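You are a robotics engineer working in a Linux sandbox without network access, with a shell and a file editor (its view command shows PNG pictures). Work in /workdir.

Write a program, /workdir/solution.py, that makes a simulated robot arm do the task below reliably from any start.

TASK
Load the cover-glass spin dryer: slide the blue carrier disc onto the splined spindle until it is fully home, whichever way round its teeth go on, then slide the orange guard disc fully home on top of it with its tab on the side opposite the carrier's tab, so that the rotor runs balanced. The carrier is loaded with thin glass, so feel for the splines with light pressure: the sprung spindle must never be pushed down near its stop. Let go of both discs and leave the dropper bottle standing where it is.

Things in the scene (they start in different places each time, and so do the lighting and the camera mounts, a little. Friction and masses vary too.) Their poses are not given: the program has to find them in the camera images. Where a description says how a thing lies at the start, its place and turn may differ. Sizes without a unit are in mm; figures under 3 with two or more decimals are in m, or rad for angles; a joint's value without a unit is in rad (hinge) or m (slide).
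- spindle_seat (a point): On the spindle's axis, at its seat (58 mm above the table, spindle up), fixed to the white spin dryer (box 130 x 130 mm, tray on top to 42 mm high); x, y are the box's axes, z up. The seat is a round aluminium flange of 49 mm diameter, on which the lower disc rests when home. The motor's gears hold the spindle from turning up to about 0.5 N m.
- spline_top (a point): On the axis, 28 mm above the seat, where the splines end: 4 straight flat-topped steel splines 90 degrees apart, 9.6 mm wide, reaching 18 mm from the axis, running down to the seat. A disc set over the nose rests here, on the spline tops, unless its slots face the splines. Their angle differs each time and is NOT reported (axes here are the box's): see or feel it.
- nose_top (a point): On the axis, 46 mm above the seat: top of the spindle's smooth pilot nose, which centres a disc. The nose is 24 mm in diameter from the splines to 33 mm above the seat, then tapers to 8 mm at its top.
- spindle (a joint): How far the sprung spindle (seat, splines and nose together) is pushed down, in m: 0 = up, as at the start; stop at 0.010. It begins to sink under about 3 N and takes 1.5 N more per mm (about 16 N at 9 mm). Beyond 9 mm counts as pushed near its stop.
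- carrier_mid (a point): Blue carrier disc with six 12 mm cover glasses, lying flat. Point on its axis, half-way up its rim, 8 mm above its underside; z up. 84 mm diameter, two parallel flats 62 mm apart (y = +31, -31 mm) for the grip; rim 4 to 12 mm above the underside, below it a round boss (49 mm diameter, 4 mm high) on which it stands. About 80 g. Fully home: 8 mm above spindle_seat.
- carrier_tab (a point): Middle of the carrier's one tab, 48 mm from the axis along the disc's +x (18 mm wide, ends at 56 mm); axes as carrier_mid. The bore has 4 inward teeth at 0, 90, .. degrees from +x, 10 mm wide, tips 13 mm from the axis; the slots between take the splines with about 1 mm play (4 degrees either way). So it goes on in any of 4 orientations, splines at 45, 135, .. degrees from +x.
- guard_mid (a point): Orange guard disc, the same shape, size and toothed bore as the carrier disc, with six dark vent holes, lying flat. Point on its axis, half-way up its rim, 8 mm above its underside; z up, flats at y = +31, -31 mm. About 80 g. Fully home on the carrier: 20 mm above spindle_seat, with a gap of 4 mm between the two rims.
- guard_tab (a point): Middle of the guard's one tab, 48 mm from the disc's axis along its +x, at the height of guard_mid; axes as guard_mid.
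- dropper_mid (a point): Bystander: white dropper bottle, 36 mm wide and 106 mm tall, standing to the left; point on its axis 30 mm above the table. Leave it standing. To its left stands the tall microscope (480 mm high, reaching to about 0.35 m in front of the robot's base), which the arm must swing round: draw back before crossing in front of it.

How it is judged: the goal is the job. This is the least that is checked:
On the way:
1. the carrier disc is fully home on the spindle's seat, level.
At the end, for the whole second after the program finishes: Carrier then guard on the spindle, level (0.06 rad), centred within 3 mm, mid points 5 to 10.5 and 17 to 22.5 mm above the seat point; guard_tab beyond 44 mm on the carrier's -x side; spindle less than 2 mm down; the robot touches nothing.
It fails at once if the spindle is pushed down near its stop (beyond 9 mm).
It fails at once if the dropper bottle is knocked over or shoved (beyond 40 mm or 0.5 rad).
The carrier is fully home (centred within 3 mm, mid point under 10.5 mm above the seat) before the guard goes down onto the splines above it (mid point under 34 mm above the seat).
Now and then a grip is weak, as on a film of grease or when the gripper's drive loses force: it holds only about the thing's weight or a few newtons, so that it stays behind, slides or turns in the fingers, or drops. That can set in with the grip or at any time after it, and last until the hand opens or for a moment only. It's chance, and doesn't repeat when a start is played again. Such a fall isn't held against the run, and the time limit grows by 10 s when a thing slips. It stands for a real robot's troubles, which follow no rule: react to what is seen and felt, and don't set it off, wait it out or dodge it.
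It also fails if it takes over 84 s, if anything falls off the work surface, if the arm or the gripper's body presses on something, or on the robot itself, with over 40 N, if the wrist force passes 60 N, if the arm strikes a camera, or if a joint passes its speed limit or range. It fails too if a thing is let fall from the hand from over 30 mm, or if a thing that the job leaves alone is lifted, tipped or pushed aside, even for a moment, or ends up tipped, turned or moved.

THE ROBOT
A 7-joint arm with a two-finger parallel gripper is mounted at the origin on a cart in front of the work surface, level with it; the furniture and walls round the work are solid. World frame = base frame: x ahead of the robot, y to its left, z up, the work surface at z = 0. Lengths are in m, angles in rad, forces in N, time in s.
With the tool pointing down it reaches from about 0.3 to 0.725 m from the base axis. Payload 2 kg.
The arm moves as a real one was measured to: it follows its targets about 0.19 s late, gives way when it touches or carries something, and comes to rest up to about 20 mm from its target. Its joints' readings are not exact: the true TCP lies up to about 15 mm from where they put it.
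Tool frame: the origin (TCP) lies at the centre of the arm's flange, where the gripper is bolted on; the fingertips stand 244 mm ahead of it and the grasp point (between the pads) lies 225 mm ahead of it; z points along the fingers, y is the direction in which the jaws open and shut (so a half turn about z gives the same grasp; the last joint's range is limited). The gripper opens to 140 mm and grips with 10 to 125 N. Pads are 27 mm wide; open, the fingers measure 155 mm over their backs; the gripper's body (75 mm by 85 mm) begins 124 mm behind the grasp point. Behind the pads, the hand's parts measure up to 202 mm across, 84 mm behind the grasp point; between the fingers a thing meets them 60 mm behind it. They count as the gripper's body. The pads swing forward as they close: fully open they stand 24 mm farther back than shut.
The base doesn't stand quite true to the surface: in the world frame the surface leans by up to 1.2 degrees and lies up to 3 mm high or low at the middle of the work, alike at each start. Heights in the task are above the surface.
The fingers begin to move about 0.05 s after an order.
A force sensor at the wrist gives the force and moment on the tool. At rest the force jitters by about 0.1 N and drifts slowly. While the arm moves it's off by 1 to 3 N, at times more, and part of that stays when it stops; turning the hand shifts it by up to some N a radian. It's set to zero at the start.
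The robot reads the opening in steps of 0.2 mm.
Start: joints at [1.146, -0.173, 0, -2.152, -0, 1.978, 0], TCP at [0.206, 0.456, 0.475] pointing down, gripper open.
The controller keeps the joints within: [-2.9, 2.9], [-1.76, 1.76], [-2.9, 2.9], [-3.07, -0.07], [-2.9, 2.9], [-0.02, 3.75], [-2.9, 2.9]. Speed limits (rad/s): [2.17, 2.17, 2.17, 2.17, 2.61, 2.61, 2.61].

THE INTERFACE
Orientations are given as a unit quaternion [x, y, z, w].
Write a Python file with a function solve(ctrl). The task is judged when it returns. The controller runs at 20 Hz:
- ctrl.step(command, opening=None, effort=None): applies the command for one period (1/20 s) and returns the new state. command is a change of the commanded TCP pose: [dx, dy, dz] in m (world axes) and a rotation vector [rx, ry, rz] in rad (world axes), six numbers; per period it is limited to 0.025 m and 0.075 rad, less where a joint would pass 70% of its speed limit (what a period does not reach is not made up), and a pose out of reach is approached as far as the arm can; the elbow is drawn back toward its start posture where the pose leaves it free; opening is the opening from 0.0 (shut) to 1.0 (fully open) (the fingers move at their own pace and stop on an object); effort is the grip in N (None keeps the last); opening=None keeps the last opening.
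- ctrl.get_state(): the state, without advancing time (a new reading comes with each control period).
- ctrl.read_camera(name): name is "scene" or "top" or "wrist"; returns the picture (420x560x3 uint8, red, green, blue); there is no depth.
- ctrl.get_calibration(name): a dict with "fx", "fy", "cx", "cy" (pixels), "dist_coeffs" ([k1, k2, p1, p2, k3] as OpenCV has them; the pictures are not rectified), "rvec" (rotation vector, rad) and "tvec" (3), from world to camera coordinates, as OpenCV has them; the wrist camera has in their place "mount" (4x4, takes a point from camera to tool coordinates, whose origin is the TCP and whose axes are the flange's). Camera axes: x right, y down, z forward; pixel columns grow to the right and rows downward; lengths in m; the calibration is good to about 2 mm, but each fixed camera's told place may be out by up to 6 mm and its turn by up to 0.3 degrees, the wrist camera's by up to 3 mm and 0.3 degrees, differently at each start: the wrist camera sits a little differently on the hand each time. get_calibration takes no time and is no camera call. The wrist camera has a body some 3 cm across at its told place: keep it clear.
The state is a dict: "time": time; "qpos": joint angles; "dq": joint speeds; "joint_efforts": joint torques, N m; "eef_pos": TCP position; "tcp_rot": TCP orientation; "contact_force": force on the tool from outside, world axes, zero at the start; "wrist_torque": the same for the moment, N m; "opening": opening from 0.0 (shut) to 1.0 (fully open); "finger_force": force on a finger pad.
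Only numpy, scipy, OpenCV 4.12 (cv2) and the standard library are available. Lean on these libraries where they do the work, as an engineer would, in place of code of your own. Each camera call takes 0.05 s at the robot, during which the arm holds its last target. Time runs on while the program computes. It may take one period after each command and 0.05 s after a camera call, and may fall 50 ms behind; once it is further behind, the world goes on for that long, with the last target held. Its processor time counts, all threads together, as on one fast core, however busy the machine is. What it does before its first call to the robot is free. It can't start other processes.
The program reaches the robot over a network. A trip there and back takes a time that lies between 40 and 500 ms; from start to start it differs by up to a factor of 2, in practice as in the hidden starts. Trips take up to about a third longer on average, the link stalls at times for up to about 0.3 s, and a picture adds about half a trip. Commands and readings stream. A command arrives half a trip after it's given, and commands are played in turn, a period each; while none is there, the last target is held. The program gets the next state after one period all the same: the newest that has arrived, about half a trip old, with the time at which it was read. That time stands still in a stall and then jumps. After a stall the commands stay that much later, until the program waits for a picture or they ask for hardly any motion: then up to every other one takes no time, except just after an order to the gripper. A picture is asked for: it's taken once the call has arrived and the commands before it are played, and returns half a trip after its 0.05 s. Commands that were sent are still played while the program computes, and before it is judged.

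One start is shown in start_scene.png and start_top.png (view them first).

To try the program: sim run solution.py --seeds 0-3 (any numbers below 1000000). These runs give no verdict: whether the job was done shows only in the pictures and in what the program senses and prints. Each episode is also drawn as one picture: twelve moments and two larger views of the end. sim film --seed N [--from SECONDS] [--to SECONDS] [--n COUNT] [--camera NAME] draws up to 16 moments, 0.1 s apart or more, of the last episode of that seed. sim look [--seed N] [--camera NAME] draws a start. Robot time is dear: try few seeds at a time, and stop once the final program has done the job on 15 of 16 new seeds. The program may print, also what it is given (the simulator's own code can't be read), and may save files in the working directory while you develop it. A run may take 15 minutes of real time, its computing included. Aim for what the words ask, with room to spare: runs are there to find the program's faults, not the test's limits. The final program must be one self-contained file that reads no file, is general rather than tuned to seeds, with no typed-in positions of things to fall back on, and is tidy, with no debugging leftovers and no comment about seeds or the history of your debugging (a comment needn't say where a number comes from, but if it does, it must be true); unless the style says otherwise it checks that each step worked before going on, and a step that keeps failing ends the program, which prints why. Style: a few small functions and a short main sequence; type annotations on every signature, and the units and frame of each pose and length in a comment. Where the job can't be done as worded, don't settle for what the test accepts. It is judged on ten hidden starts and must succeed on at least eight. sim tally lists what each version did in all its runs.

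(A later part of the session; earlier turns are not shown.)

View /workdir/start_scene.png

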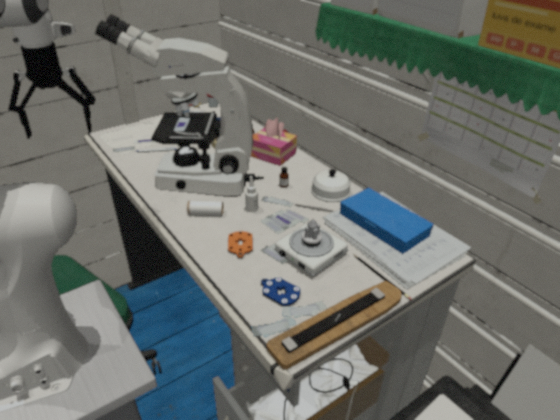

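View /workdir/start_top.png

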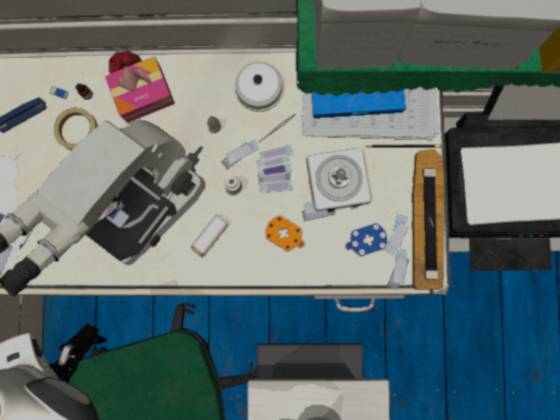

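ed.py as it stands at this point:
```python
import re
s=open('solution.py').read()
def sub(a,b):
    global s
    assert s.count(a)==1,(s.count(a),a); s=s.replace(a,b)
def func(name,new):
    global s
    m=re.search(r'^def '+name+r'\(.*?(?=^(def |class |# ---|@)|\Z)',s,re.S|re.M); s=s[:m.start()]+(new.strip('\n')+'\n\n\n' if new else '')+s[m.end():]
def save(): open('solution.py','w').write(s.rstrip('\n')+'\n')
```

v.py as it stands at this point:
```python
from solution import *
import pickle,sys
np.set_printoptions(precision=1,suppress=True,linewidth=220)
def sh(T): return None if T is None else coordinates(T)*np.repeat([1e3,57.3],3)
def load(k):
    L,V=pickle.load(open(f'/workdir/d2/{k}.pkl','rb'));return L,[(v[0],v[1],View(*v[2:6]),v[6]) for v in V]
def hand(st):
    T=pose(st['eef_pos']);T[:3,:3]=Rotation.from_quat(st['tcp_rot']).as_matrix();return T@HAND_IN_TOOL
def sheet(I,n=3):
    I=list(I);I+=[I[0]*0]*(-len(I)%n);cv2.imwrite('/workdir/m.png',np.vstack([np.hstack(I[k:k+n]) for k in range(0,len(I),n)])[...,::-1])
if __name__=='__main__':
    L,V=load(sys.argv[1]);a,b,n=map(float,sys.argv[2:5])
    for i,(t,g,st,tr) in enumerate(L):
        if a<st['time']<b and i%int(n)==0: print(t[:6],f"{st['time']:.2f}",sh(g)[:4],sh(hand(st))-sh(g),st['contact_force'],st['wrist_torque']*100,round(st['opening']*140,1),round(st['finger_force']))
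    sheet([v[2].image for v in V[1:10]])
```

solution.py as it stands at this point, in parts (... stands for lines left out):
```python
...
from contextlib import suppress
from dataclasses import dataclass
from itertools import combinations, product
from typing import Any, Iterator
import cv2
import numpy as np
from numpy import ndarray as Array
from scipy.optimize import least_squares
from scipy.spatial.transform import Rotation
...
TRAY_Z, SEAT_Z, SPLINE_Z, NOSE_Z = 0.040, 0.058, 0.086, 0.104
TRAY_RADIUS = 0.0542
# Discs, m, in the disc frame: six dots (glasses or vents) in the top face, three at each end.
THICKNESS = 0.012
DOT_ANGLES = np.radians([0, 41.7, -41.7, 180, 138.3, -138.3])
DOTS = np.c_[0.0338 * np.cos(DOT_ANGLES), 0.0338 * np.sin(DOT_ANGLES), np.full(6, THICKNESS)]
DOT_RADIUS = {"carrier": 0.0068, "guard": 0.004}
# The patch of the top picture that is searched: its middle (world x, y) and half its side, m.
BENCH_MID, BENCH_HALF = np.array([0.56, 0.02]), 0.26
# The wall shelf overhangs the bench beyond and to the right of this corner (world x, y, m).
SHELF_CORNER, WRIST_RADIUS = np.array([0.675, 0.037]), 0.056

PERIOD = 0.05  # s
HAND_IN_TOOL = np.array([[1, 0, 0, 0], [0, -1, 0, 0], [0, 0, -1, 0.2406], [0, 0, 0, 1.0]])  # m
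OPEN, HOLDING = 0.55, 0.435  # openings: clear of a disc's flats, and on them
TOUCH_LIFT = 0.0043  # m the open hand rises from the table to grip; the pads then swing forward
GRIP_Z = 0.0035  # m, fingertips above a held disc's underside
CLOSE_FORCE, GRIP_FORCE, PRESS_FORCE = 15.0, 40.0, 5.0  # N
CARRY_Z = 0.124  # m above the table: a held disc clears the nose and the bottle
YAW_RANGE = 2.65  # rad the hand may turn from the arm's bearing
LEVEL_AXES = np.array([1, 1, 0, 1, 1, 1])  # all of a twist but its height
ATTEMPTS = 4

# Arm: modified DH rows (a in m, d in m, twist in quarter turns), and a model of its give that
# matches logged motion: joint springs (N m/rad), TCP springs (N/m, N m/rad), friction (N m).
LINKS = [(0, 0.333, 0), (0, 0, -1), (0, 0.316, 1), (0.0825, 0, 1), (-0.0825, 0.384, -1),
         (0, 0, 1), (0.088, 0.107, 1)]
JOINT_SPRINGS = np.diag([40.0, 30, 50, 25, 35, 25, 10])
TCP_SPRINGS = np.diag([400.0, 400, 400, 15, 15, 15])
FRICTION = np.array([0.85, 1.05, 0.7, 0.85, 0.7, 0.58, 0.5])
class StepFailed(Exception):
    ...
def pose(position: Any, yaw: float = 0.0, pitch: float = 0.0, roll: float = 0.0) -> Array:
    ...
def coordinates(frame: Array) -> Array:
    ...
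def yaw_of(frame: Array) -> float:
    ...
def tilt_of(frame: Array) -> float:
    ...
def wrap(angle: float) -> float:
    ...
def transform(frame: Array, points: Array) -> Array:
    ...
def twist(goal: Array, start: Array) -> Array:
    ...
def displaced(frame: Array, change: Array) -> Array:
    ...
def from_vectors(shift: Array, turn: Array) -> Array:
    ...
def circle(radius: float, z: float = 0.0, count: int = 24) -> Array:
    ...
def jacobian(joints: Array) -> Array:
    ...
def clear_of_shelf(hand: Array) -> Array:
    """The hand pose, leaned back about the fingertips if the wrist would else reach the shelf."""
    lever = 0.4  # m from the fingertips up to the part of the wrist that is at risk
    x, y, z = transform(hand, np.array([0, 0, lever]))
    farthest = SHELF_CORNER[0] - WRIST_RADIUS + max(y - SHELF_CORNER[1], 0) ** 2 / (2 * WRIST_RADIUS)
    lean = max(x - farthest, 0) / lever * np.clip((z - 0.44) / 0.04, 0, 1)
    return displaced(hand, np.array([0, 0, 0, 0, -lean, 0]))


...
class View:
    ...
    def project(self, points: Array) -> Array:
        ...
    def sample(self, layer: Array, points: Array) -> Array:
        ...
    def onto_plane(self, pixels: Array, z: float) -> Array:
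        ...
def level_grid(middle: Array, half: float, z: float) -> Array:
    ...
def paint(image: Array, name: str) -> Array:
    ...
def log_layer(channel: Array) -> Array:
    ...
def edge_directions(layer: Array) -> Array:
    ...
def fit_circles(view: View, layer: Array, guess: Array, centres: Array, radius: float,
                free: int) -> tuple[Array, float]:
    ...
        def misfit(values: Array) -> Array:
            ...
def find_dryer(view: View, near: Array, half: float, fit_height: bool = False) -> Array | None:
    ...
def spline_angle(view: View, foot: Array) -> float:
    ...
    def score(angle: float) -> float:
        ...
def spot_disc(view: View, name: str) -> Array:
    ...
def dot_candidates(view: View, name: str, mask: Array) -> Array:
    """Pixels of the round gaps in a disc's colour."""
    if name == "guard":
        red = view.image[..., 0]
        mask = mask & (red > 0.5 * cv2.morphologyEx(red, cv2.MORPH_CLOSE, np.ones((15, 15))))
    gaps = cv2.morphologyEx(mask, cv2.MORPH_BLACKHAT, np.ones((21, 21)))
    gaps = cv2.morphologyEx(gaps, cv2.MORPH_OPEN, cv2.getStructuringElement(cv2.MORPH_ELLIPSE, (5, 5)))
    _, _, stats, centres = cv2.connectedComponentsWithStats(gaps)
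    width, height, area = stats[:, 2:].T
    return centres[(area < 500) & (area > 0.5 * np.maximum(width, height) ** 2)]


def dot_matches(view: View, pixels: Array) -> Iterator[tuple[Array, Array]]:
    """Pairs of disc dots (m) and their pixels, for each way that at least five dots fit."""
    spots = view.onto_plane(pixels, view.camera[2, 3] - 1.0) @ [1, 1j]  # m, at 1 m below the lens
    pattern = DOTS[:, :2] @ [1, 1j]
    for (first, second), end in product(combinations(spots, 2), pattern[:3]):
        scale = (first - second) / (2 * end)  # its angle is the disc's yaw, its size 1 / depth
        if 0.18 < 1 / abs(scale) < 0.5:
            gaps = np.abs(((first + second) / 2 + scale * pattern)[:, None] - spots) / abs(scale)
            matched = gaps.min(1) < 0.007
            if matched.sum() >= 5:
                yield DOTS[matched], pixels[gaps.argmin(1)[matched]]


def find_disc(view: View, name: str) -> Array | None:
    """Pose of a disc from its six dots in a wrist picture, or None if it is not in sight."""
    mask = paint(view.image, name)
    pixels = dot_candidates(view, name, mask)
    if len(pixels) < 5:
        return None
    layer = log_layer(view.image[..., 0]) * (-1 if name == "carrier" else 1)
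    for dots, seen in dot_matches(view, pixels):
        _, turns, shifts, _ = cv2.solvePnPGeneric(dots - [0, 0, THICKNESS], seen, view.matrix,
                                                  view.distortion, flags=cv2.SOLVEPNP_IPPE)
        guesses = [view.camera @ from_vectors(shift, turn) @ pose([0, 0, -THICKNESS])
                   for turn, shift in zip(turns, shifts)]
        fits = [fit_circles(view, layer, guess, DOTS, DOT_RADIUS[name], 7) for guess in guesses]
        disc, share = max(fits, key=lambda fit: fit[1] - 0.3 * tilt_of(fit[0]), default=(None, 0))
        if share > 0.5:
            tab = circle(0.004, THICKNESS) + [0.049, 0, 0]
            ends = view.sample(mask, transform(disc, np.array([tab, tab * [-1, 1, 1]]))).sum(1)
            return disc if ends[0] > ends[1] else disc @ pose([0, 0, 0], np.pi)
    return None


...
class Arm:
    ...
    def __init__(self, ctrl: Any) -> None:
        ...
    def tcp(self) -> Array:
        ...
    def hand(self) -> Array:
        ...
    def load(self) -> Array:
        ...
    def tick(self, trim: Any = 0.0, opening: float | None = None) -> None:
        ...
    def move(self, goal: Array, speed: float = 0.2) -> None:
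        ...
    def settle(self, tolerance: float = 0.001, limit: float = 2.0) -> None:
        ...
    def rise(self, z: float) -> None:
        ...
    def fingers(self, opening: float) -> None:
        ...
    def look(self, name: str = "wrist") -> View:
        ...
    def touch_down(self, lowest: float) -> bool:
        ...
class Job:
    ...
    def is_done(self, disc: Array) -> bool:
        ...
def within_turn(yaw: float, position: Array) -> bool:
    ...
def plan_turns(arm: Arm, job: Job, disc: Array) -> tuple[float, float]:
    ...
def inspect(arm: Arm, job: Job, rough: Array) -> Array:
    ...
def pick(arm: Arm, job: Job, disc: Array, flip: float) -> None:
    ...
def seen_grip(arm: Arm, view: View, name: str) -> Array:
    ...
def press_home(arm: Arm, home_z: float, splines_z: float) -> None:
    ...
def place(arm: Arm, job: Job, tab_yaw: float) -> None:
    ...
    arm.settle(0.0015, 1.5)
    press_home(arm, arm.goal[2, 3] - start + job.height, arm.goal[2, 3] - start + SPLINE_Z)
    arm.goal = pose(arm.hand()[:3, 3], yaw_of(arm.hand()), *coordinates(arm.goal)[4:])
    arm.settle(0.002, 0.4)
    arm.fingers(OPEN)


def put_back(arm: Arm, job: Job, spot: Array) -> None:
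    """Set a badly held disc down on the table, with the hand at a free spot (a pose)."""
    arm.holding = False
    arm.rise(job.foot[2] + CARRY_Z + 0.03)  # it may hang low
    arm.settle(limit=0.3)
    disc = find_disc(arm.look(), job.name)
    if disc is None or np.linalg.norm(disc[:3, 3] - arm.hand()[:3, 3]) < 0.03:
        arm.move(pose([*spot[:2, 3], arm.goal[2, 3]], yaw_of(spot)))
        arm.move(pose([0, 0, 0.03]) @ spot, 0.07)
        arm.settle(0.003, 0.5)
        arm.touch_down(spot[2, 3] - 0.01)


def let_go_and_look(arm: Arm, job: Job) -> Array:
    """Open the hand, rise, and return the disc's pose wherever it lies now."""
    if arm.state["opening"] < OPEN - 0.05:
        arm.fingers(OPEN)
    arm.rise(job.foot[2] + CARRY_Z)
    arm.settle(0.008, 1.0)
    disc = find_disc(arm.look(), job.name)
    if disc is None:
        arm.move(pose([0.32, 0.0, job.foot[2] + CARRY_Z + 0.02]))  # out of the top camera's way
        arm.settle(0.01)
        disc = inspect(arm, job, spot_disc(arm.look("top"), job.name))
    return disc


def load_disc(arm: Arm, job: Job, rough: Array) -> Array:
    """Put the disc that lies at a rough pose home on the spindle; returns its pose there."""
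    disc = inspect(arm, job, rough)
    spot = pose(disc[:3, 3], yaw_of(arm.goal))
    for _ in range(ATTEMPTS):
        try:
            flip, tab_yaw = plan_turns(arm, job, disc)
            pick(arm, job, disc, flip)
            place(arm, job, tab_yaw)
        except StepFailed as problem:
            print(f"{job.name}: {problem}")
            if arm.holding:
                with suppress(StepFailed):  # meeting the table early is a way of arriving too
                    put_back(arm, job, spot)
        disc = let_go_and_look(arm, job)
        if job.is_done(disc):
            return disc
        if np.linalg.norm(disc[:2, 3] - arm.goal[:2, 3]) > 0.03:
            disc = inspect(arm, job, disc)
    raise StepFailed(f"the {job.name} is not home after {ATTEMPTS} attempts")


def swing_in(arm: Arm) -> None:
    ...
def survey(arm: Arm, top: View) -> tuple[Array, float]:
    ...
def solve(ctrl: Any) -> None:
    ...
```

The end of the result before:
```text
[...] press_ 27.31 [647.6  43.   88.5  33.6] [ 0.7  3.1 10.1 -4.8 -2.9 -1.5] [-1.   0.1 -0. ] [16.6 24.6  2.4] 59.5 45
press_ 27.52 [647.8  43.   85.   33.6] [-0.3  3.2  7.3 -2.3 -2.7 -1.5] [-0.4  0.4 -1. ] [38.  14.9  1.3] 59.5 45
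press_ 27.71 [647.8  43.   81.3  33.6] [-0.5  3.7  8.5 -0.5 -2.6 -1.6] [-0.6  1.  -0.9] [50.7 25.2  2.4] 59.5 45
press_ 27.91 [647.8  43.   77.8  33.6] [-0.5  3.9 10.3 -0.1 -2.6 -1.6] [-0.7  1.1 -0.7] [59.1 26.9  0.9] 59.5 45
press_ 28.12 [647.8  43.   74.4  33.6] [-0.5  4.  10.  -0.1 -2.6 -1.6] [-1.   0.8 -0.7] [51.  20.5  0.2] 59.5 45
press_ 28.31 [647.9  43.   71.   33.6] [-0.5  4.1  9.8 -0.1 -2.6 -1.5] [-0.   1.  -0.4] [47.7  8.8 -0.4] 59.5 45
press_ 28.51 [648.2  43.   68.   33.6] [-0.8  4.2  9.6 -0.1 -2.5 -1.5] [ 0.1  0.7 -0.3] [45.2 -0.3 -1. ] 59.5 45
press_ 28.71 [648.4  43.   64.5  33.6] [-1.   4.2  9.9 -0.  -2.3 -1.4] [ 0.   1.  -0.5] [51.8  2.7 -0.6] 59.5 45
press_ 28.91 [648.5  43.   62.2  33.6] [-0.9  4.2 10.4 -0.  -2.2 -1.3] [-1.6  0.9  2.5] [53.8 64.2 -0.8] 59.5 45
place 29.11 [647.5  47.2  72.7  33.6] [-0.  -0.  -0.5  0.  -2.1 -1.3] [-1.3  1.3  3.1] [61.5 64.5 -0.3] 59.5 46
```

```bash
cd /workdir; python3 - <<'E'
from ed import *
sub('''# The wall shelf overhangs the bench beyond and to the right of this corner (world x, y, m).
SHELF_CORNER, WRIST_RADIUS = np.array([0.675, 0.037]), 0.056''','''# The wall shelf overhangs the bench beyond and to the right of this corner (world x, y as the
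# arm reads them, m); the wrist's axis keeps the clearance (m) from it.
SHELF_CORNER, CLEARANCE = np.array([0.684, 0.026]), 0.056''')
sub('SHELF_CORNER[0] - WRIST_RADIUS + max(y - SHELF_CORNER[1], 0) ** 2 / (2 * WRIST_RADIUS)','SHELF_CORNER[0] - CLEARANCE + max(y - SHELF_CORNER[1], 0) ** 2 / (2 * CLEARANCE)')
sub('TOUCH_LIFT = 0.0043','TOUCH_LIFT = 0.0048')
sub('[20, 160]','[26, 175]')
save()
E
cat > plan.py <<'E'
PLAN={924962:(0,lambda d,z:d<.075,2),802921:(0,lambda d,z:d<.035,1),822858:(8,lambda d,z:d<.12,1)}
E
cat solution.py wrap.py plan.py inj.py > dev.py; sim run dev.py --seeds 13,3,4 | grep -v -e plan_turns
```

View /workdir/pics/film_36_9.png

```text
seed 13: ran (44.08 s, 0.36 s of it while the program computed)
  peaks (forces smoothed over 0.04 s; joint_speed as a share of its limit): {'wrist_N': 9.3, 'joint_speed': 0.57}
  printed:
    inject 0 <function <lambda> at 0x7f32b1f8c180> 2
    id 924962
    2.2 find_dryer [672.4 134.    0. ] 
    4.6 find_dryer [677.4 125.5  11.7] 
    4.6 survey [677.4 125.5  11.7] 86.0 
    7.4 inspect [547.9   4.8   9.7  47.4   0.9  -0.9] 
    12.2 pick  [547.7   5.   12.5  47.5  -0.   -0. ]
    13.4 seen_grip [ 3.3  1.7 -2.9  0.1  0.2 -0.2] 
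    15.9 seen_grip [ 3.4  1.7 -3.2  0.1 -0.1 -0.4] 
    15.9 find_dryer [676.3 125.6  11.7] 
    20.4 press_home  dz 1.4 hand [674.7 122.3  74.3  41.   -0.1   0.3] maxF 2.9 n 63
    22.8 let_go_and_look [675.9 124.7  70.4  41.2   0.4  -0.3] 
    25.3 inspect [ 480.1 -132.2    6.6 -122.5   -1.2    0.5] 
    30.8 pick  [ 480.4 -132.    10.    57.4   -0.1   -0. ]
    32.1 seen_grip [   0.8    1.7   -3.5 -179.9   -0.8    0. ] 
    drop at 33.5667
    guard: the disc slipped out of the fingers
    Stopped: the guard is not seen face up in the wrist picture.
seed 3: ran (36.78 s, 0.28 s of it while the program computed)
  peaks (forces smoothed over 0.04 s; joint_speed as a share of its limit): {'wrist_N': 9.79, 'joint_speed': 0.55}
  printed:
    inject 0 <function <lambda> at 0x7fcb9adf4220> 1
    id 802921
    2.2 find_dryer [612.6  43.4   0. ] 
    4.4 find_dryer [621.9  40.3  10.3] 
    4.4 survey [621.9  40.3  10.3] 11.0 
    6.6 inspect [448.4  65.4   6.5 104.1  -0.8  -1.7] 
    12.1 pick  [448.1  66.2  12.3 -75.8   0.1  -0. ]
    13.3 seen_grip [  -2.8   -0.1   -3.3 -179.9   -1.6   -1. ] 
    drop at 14.2833
    carrier: the disc slipped out of the fingers
    16.2 let_go_and_look [621.   40.2  68.7 143.4  -0.8  -0.8] 
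    18.5 inspect [ 471.  -158.4    6.3 -125.     1.6    1. ] 
    24.8 pick  [ 471.1 -157.7    9.2 -125.     0.1   -0. ]
    26.0 seen_grip [-0.4 -0.2 -2.4  0.1  1.9  1.1] 
    28.7 seen_grip [-0.4 -0.2 -6.6  0.1  2.5  0.1] 
    28.7 find_dryer [622.   40.4  10.3] 
    33.0 press_home  dz 0.2 hand [621.5  40.6  87.2 -36.7  -2.6  -0. ] maxF 2.9 n 52
    35.4 let_go_and_look [620.8  39.   81.1 -36.4   0.6   0.9] 
    Both discs are home, with their tabs opposite.
seed 4: ran (33.67 s, 0.35 s of it while the program computed)
  peaks (forces smoothed over 0.04 s; joint_speed as a share of its limit): {'wrist_N': 13.08, 'joint_speed': 0.69}
  printed:
    inject 8 <function <lambda> at 0x7fed02ff02c0> 1
    id 822858
    2.2 find_dryer [631.3  71.4   0. ] 
    4.8 find_dryer [647.1  62.9   8. ] 
    4.8 survey [647.1  62.9   8. ] 45.0 
    7.1 inspect [445.7 101.5   5.6 112.3  -0.9  -1.6] 
    12.1 pick  [445.6 101.3  12.6 -67.7   0.    0. ]
    13.2 seen_grip [  -2.8   -0.    -6.2 -179.6   -1.4   -1.5] 
    drop at 14.05
    carrier: the disc slipped out of the fingers
    21.0 inspect [596.8  67.2  49.3  80.8  -0.6 -23.5] 
    21.0 let_go_and_look [596.8  67.2  49.3  80.8  -0.6 -23.5] 
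    carrier: the hand ran into something
    24.9 let_go_and_look [596.6  66.4  49.9  80.1  -2.5 -23.6] 
    carrier: the hand ran into something
    28.5 let_go_and_look [595.9  69.7  47.8  79.6  -3.  -23.2] 
    carrier: the hand ran into something
    32.3 let_go_and_look [595.1  68.7  49.7  78.7  -3.8 -20.5] 
    Stopped: the carrier is not home after 4 attempts.
seed 3 drawn, picture: /workdir/pics/film_39_3.png
seed 4 drawn, picture: /workdir/pics/film_39_4.png
seed 13 drawn, picture: /workdir/pics/film_39_13.png
3 run
```

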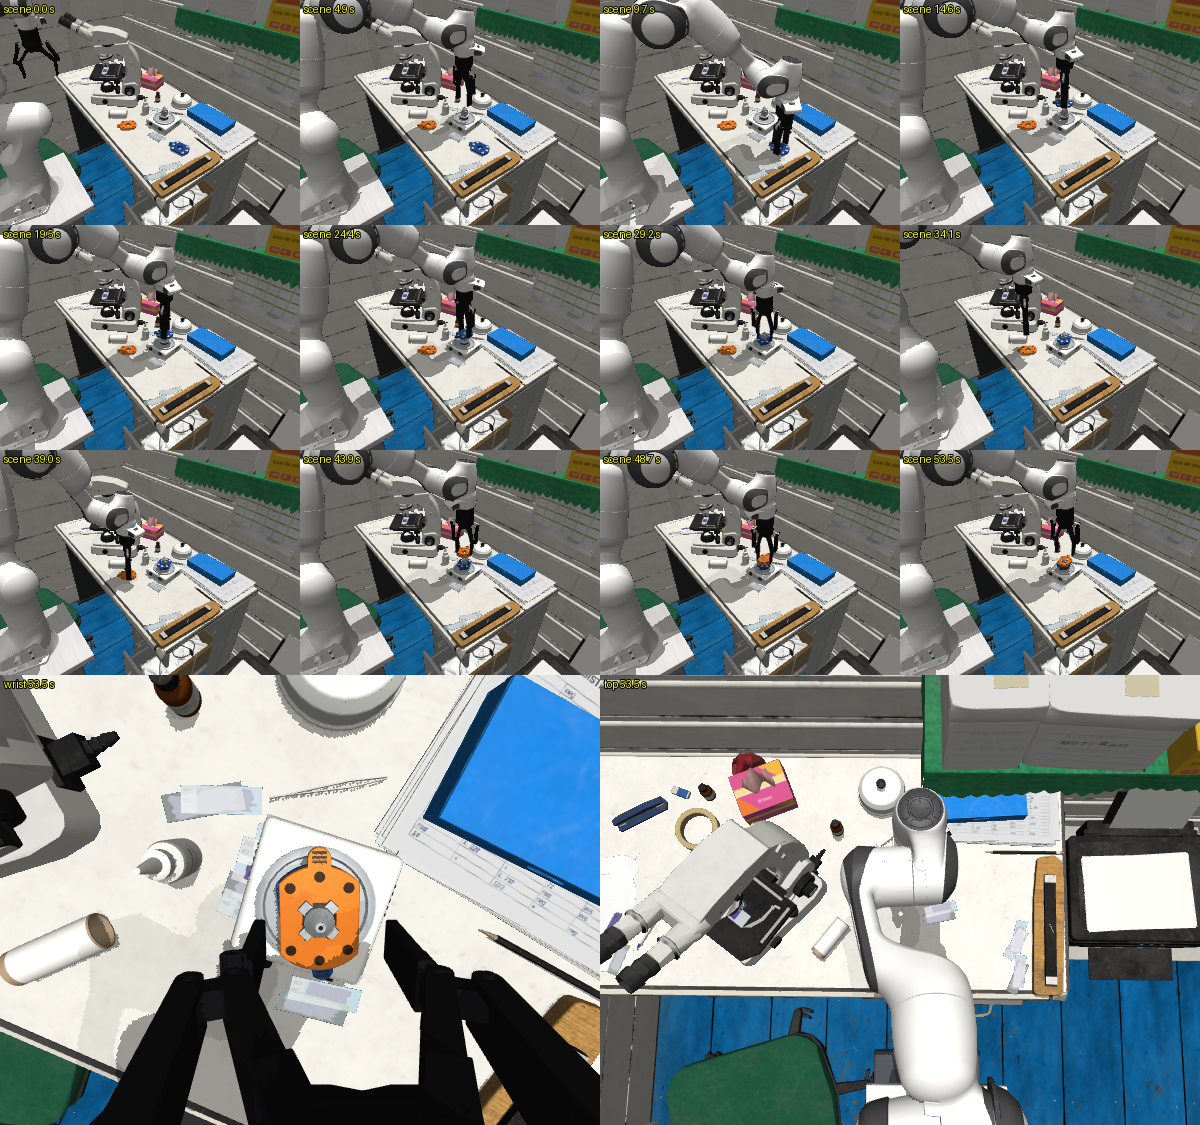

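View /workdir/pics/film_39_13.png

View /workdir/pics/film_39_4.png

```bash
cd /workdir; python3 v.py 822858 21 24.5 3;  python3 - <<'E'
from v import *
a=load(822858)[1];b=load(924962)[1]
sheet([v[2].image for v in a[4:7]+b[-5:]])
E
```

View /workdir/m.png

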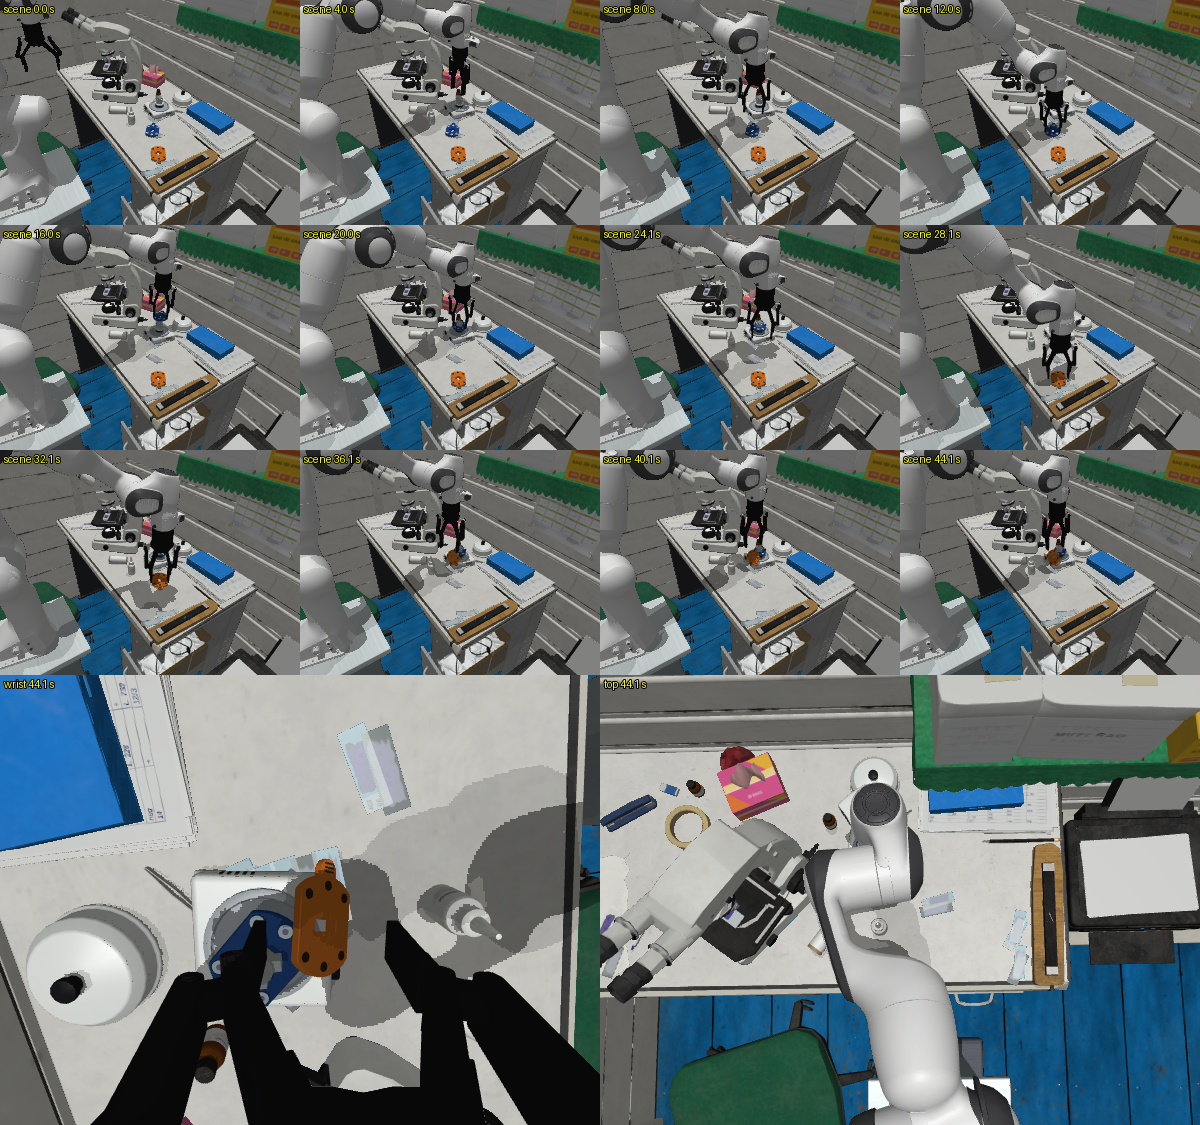

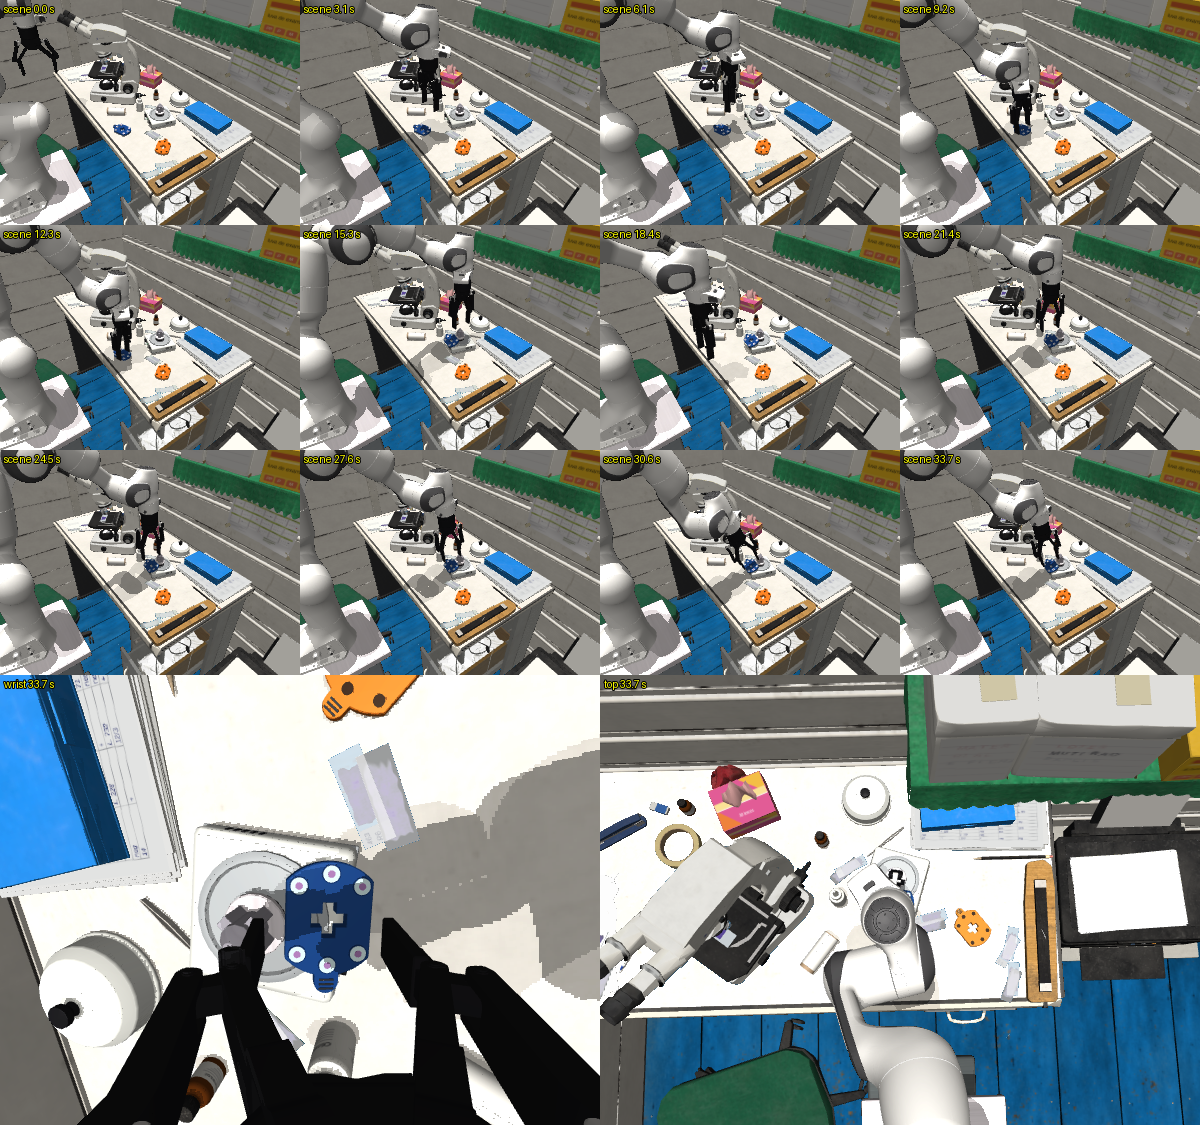

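```text
pick 21.13 [588.7  69.1 132.   80.7] [-5.   8.6 -1.4 -0.4 -0.3  0.1] [-0.3  0.3  0.4] [-4.1 -1.7 -0.1] 77.1 0
pick 21.28 [589.5  68.2 131.6  80.8] [-5.2  7.8 -0.5 -0.5 -0.3  0.2] [-0.1  0.8 -0.1] [0.1 1.9 0.1] 77.1 0
pick 21.43 [589.5  68.2 129.7  80.8] [-2.2  1.3  2.6 -0.3 -0.4  0.8] [ 0.7 -0.4  0.5] [-10.9  -7.1   0.3] 77.1 0
pick 21.57 [589.5  68.2 126.3  80.8] [-1.3 -1.5  5.7 -0.3 -0.3  2. ] [ 0.2 -0.1 -0. ] [-11.4  -2.7   0.1] 77.1 0
pick 21.73 [589.5  68.2 121.7  80.8] [ 0.3  0.5  8.3  0.1 -0.3  3.1] [ 0.5 -0.2  0.7] [-6.4 -2.5  0.6] 77.1 0
pick 21.88 [589.5  68.2 116.3  80.8] [ 1.9  3.2  8.7  0.3 -0.2  4. ] [ 0.3  0.1 -0. ] [-2.8  2.3  0.1] 77.1 0
pick 22.02 [589.5  68.2 110.2  80.8] [ 3.1  2.7  9.1  0.3 -0.   4.5] [0.9 0.9 0.4] [-1.7  6.6  1.4] 77.1 0
pick 22.18 [589.5  68.2 103.6  80.8] [3.8 0.9 9.7 0.3 0.1 4.8] [0.8 0.4 0. ] [-3.4 15.5  0.1] 77.1 0
pick 22.33 [589.5  68.2  96.9  80.8] [ 4.   0.2 10.5  0.2  0.2  5. ] [ 0.8 -0.1 -0.3] [-0.5 25.1  1.4] 77.1 0
pick 22.48 [589.5  68.2  90.3  80.8] [ 3.8 -0.2 10.9  0.2  0.3  5.1] [ 0.1  0.3 -0.2] [ 0.6 34.   0.6] 77.1 0
pick 22.62 [589.5  68.2  84.   80.8] [ 4.  -0.1 12.2  0.2  0.3  4.9] [-1.3  0.3  3.7] [ 1.5 58.9  0.5] 77.1 2
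pick 22.78 [589.5  68.2  78.3  80.8] [ 4.5  0.3 15.8  0.3  0.2  4. ] [-1.4  0.7  4.1] [16.6 46.7  6. ] 77.1 2
pick 22.93 [589.5  68.2  73.4  80.8] [ 4.7  1.2 17.5  0.3  0.2  3.4] [-1.1 -1.3  4.8] [-26.5  42.5 -11.8] 77.1 2
pick 23.08 [589.5  68.2  69.6  80.8] [ 4.3  2.3 17.2  0.3  0.1  2.5] [-2.1 -0.9  6.1] [-30.7  38.9 -14.2] 77.1 2
pick 23.23 [589.5  68.2  67.1  80.8] [ 4.8  2.7 16.6  0.3 -0.   1.5] [-3.2 -0.5  8.3] [-30.5  47.4 -16.9] 77.1 3
let_go 23.38 [594.3  70.9  96.2  81.1] [  0.4   0.2 -14.3   0.   -0.4  -7.1] [-3.8 -1.   8.4] [-26.8  45.6 -16.3] 77.1 4
let_go 23.53 [594.3  70.9 119.5  81.1] [ -0.2   0.5 -36.4  -0.6  -1.2 -17. ] [-3.3  1.8  4.8] [44.9 30.7 24.2] 77.1 3
let_go 23.68 [594.3  70.9 132.   81.1] [ -8.3  -4.  -41.4  -1.2  -0.4 -16.2] [-0.6  0.  -0.7] [ 6.6 72.8  0.7] 77.1 0
let_go 23.83 [594.3  70.9 132.   81.1] [-10.5  -7.8 -21.7  -1.3   0.4  -8.9] [ 1.3 -0.4  1.7] [ 0.8 33.9 -0.5] 77.1 0
let_go 23.98 [594.3  70.9 132.   81.1] [ -1.1  -7.1 -10.   -1.1   0.3  -5.8] [ 1.4 -0.4  1.2] [-1.3  3.4 -0.5] 77.1 0
let_go 24.13 [594.3  70.9 132.   81.1] [  1.5  -4.7 -14.9  -0.8   0.2  -4.8] [ 0.9 -0.2 -0. ] [-2.  10.5  0.2] 77.1 0
let_go 24.27 [594.3  70.9 132.   81.1] [  0.4  -2.8 -20.   -0.7   0.2  -4.3] [ 0.5 -0.1 -0.2] [-1.4 13.5  0.7] 77.1 0
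let_go 24.43 [594.3  70.9 132.   81.1] [ -0.   -1.6 -20.3  -0.6   0.1  -4.1] [ 0.6  0.  -0.4] [-1.1 12.2  0.8] 77.1 0
```

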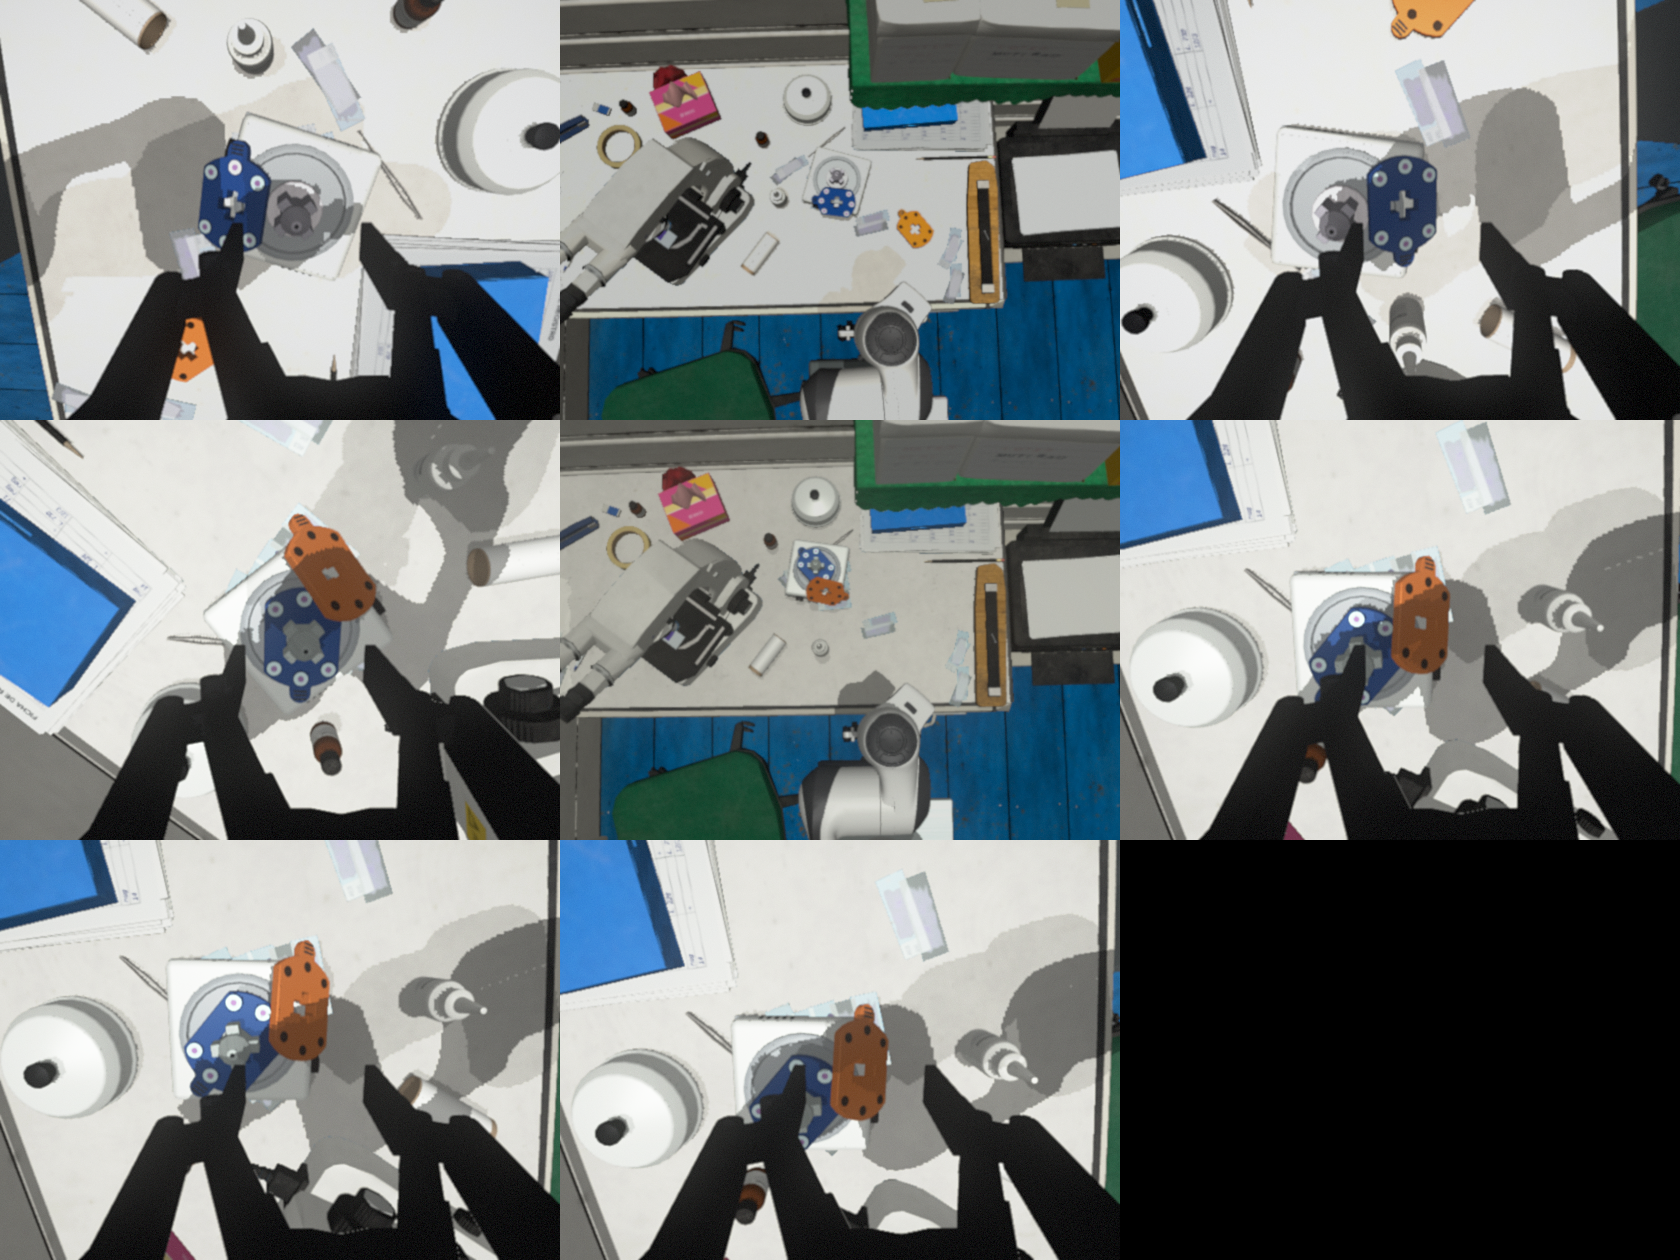

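```bash
cd /workdir; cp solution.py v1.py; cat > e6.py <<'E'
from ed import *
func('dot_matches','''
def dot_matches(pixels: Array) -> Iterator[tuple[Array, Array]]:
    """Disc dots (m) and their pixels, for each way that at least five dots fit.

    Opposite dots share their midpoint however the disc leans; two such pairs fix the rest.
    """
    pairs = [((a + b) / 2, (a - b) / 2) for a, b in combinations(pixels, 2)
             if 20 < np.linalg.norm(a - b) < 140]
    for (middle, first), (other, second) in combinations(pairs, 2):
        if np.linalg.norm(middle - other) > 0.1 * np.linalg.norm(first) + 2:
            continue
        for a, b in product(range(3), range(6)):
            if a == b % 3:
                continue
            affine = np.linalg.solve(DOTS[[a, b], :2], [first, second])  # m to pixels
            gaps = np.linalg.norm((middle + DOTS[:, :2] @ affine)[:, None] - pixels, axis=2)
            matched = gaps.min(1) < 0.003 * np.linalg.norm(affine)
            if np.linalg.det(affine) < 0 and np.linalg.cond(affine) < 3 and matched.sum() >= 5:
                yield DOTS[matched], pixels[gaps.argmin(1)[matched]]
''')
sub('''    pixels = dot_candidates(view, name, mask)
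    if len(pixels) < 5:
        return None
''','')
sub('in dot_matches(view, pixels):','in dot_matches(dot_candidates(view, name, mask)):')
sub('cv2.getStructuringElement(cv2.MORPH_ELLIPSE, (5, 5)))','np.ones((3, 3)))')
sub('(area < 500) & (area > 0.5 *','(area > 14) & (area < 500) & (area > 0.35 *')
import re,ed
m=re.search(r'\n    def onto_plane.*?rays\[:, 2:\]\n',ed.s,re.S);ed.s=ed.s[:m.start()]+ed.s[m.end():]
sub('def put_back(','''def fetch_leaning(arm: Arm, job: Job, disc: Array) -> None:
    """Grip a fallen disc that leans on something, with the hand upright and the jaws level."""
    slope = np.arctan2(disc[1, 2], disc[0, 2])  # world yaw of the way downhill
    yaw = min(wrap(slope), wrap(slope + np.pi), key=abs)
    body = np.clip(circle(0.042), [-1, -0.031, 0], [1, 0.031, 0])
    outline = np.r_[body, circle(0.009) + [0.047, 0, 0]]
    across = transform(np.linalg.inv(pose(disc[:3, 3], yaw)) @ disc, outline)[:, 1]
    grasp = pose(disc[:3, 3], yaw) @ pose([0, (across.max() + across.min()) / 2, 0])
    arm.fingers((np.ptp(across) + 0.018) / 0.14)
    arm.move(pose([*grasp[:2, 3], arm.goal[2, 3]], yaw))
    arm.move(pose([0, 0, 0.02]) @ grasp, 0.05)
    arm.settle(0.003)
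    if arm.touch_down(grasp[2, 3] - 0.004):
        arm.goal = pose([0, 0, 0.008]) @ arm.hand()
    arm.settle(0.002, 0.8)
    arm.fingers(0.0)


def put_back(''')
sub('''            flip, tab_yaw = plan_turns(arm, job, disc)
            pick(arm, job, disc, flip)
            place(arm, job, tab_yaw)
''','''            if tilt_of(disc) > 0.15 and np.linalg.norm(disc[:2, 3] - job.foot[:2]) > 0.02:
                fetch_leaning(arm, job, disc)
                put_back(arm, job, spot)
            else:
                flip, tab_yaw = plan_turns(arm, job, disc)
                pick(arm, job, disc, flip)
                place(arm, job, tab_yaw)
''')
sub('''    if arm.state["opening"] < OPEN - 0.05:
        arm.fingers(OPEN)
    arm.rise(job.foot[2] + CARRY_Z)
    arm.settle(0.008, 1.0)
''','''    if arm.state["opening"] < OPEN - 0.05:
        arm.fingers(OPEN)
    arm.rise(job.foot[2] + CARRY_Z)
    arm.tick(opening=OPEN)
    arm.settle(0.008, 1.0)
''')
sub('''        arm.move(pose([0, 0, 0.03]) @ spot, 0.07)
        arm.settle(0.003, 0.5)
        arm.touch_down(spot[2, 3] - 0.01)
''','''        with suppress(StepFailed):  # a low-hanging disc meets the table early
            arm.move(pose([0, 0, 0.03]) @ spot, 0.07)
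            arm.settle(0.003, 0.5)
            arm.touch_down(spot[2, 3] - 0.01)
    arm.fingers(max(OPEN, arm.state["opening"] + 0.12))
''')
sub('''                with suppress(StepFailed):  # meeting the table early is a way of arriving too
                    put_back(arm, job, spot)''','''                put_back(arm, job, spot)''')
sub('ATTEMPTS = 4','ATTEMPTS = 5')
save()
E
python3 e6.py; cat > t6.py <<'E'
from v import *
import glob,time,v1
n=0;T=[]
for k in sorted(glob.glob('d2/*.pkl')):
    for t,tt,v,h in load(k[3:-4])[1][1:]:
        if v.camera[2,3]>1: continue
        for nm in('carrier','guard'):
            t0=time.process_time();d=find_disc(v,nm);T.append(time.process_time()-t0);o=v1.find_disc(v1.View(v.image,v.matrix,v.distortion,v.camera),nm);n+=1
            if (d is None)!=(o is None) or (d is not None and (np.abs(d-o)[:3,3].max()>.003 or np.abs(d-o).max()>.06)): print(k,t,round(tt,1),nm,sh(d),sh(o))
print(n,np.mean(T),np.max(T))
E
python3 t6.py
```

```text
d2/535476.pkl survey 5.6 carrier None [518.1 -76.4   8.6  65.9  -1.2  -1.3]
d2/787204.pkl inspect 8.7 guard [ 384.4 -265.5  -90.4   81.5  -58.9    5. ] None
d2/787204.pkl place 38.4 carrier [611.8 100.1  70.1  90.   -0.7  -1.8] None
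d2/822858.pkl let_go_and_look 15.9 carrier [596.4  65.   47.7  80.8  -0.9 -23.6] None
d2/841851.pkl survey 5.2 carrier [474.6  97.4   6.4  16.8  -1.4   0.5] None
d2/841851.pkl inspect 7.6 carrier [ 326.1  230.9   49.7 -174.6   54.9   -4.5] [ 476.1   98.4    7.9 -162.9   -0.2    0.1]
d2/841851.pkl place 39.5 carrier [643.3  41.9  62.1 -83.    2.   -1.3] None
d2/885399.pkl place 14.6 carrier [ 463.7 -150.3   23.1   85.7  -24.6   20.7] None
d2/885399.pkl place 44.0 carrier [266.7 266.6 109.4 122.    7.6  51.4] None
d2/924962.pkl place 13.4 guard [ 479.  -131.3    7.3   57.3   -3.    -1.3] None
d2/924962.pkl let_go_and_look 35.1 carrier [677.9 126.9  67.4  40.3  -2.2  -0.4] None
d2/924962.pkl let_go_and_look 35.1 guard [ 626.   108.3   64.9 -103.4   17.3   43.6] None
d2/924962.pkl inspect 40.2 guard [ 625.1  107.6   65.4 -103.4   17.2   43.5] None
d2/924962.pkl inspect 41.2 guard [ 625.1  107.2   65.9 -103.5   17.2   43.8] None
d2/924962.pkl inspect 42.8 guard [ 625.6  106.9   66.4 -103.5   17.1   44.2] None
222 0.03737693427027032 0.553756462
```

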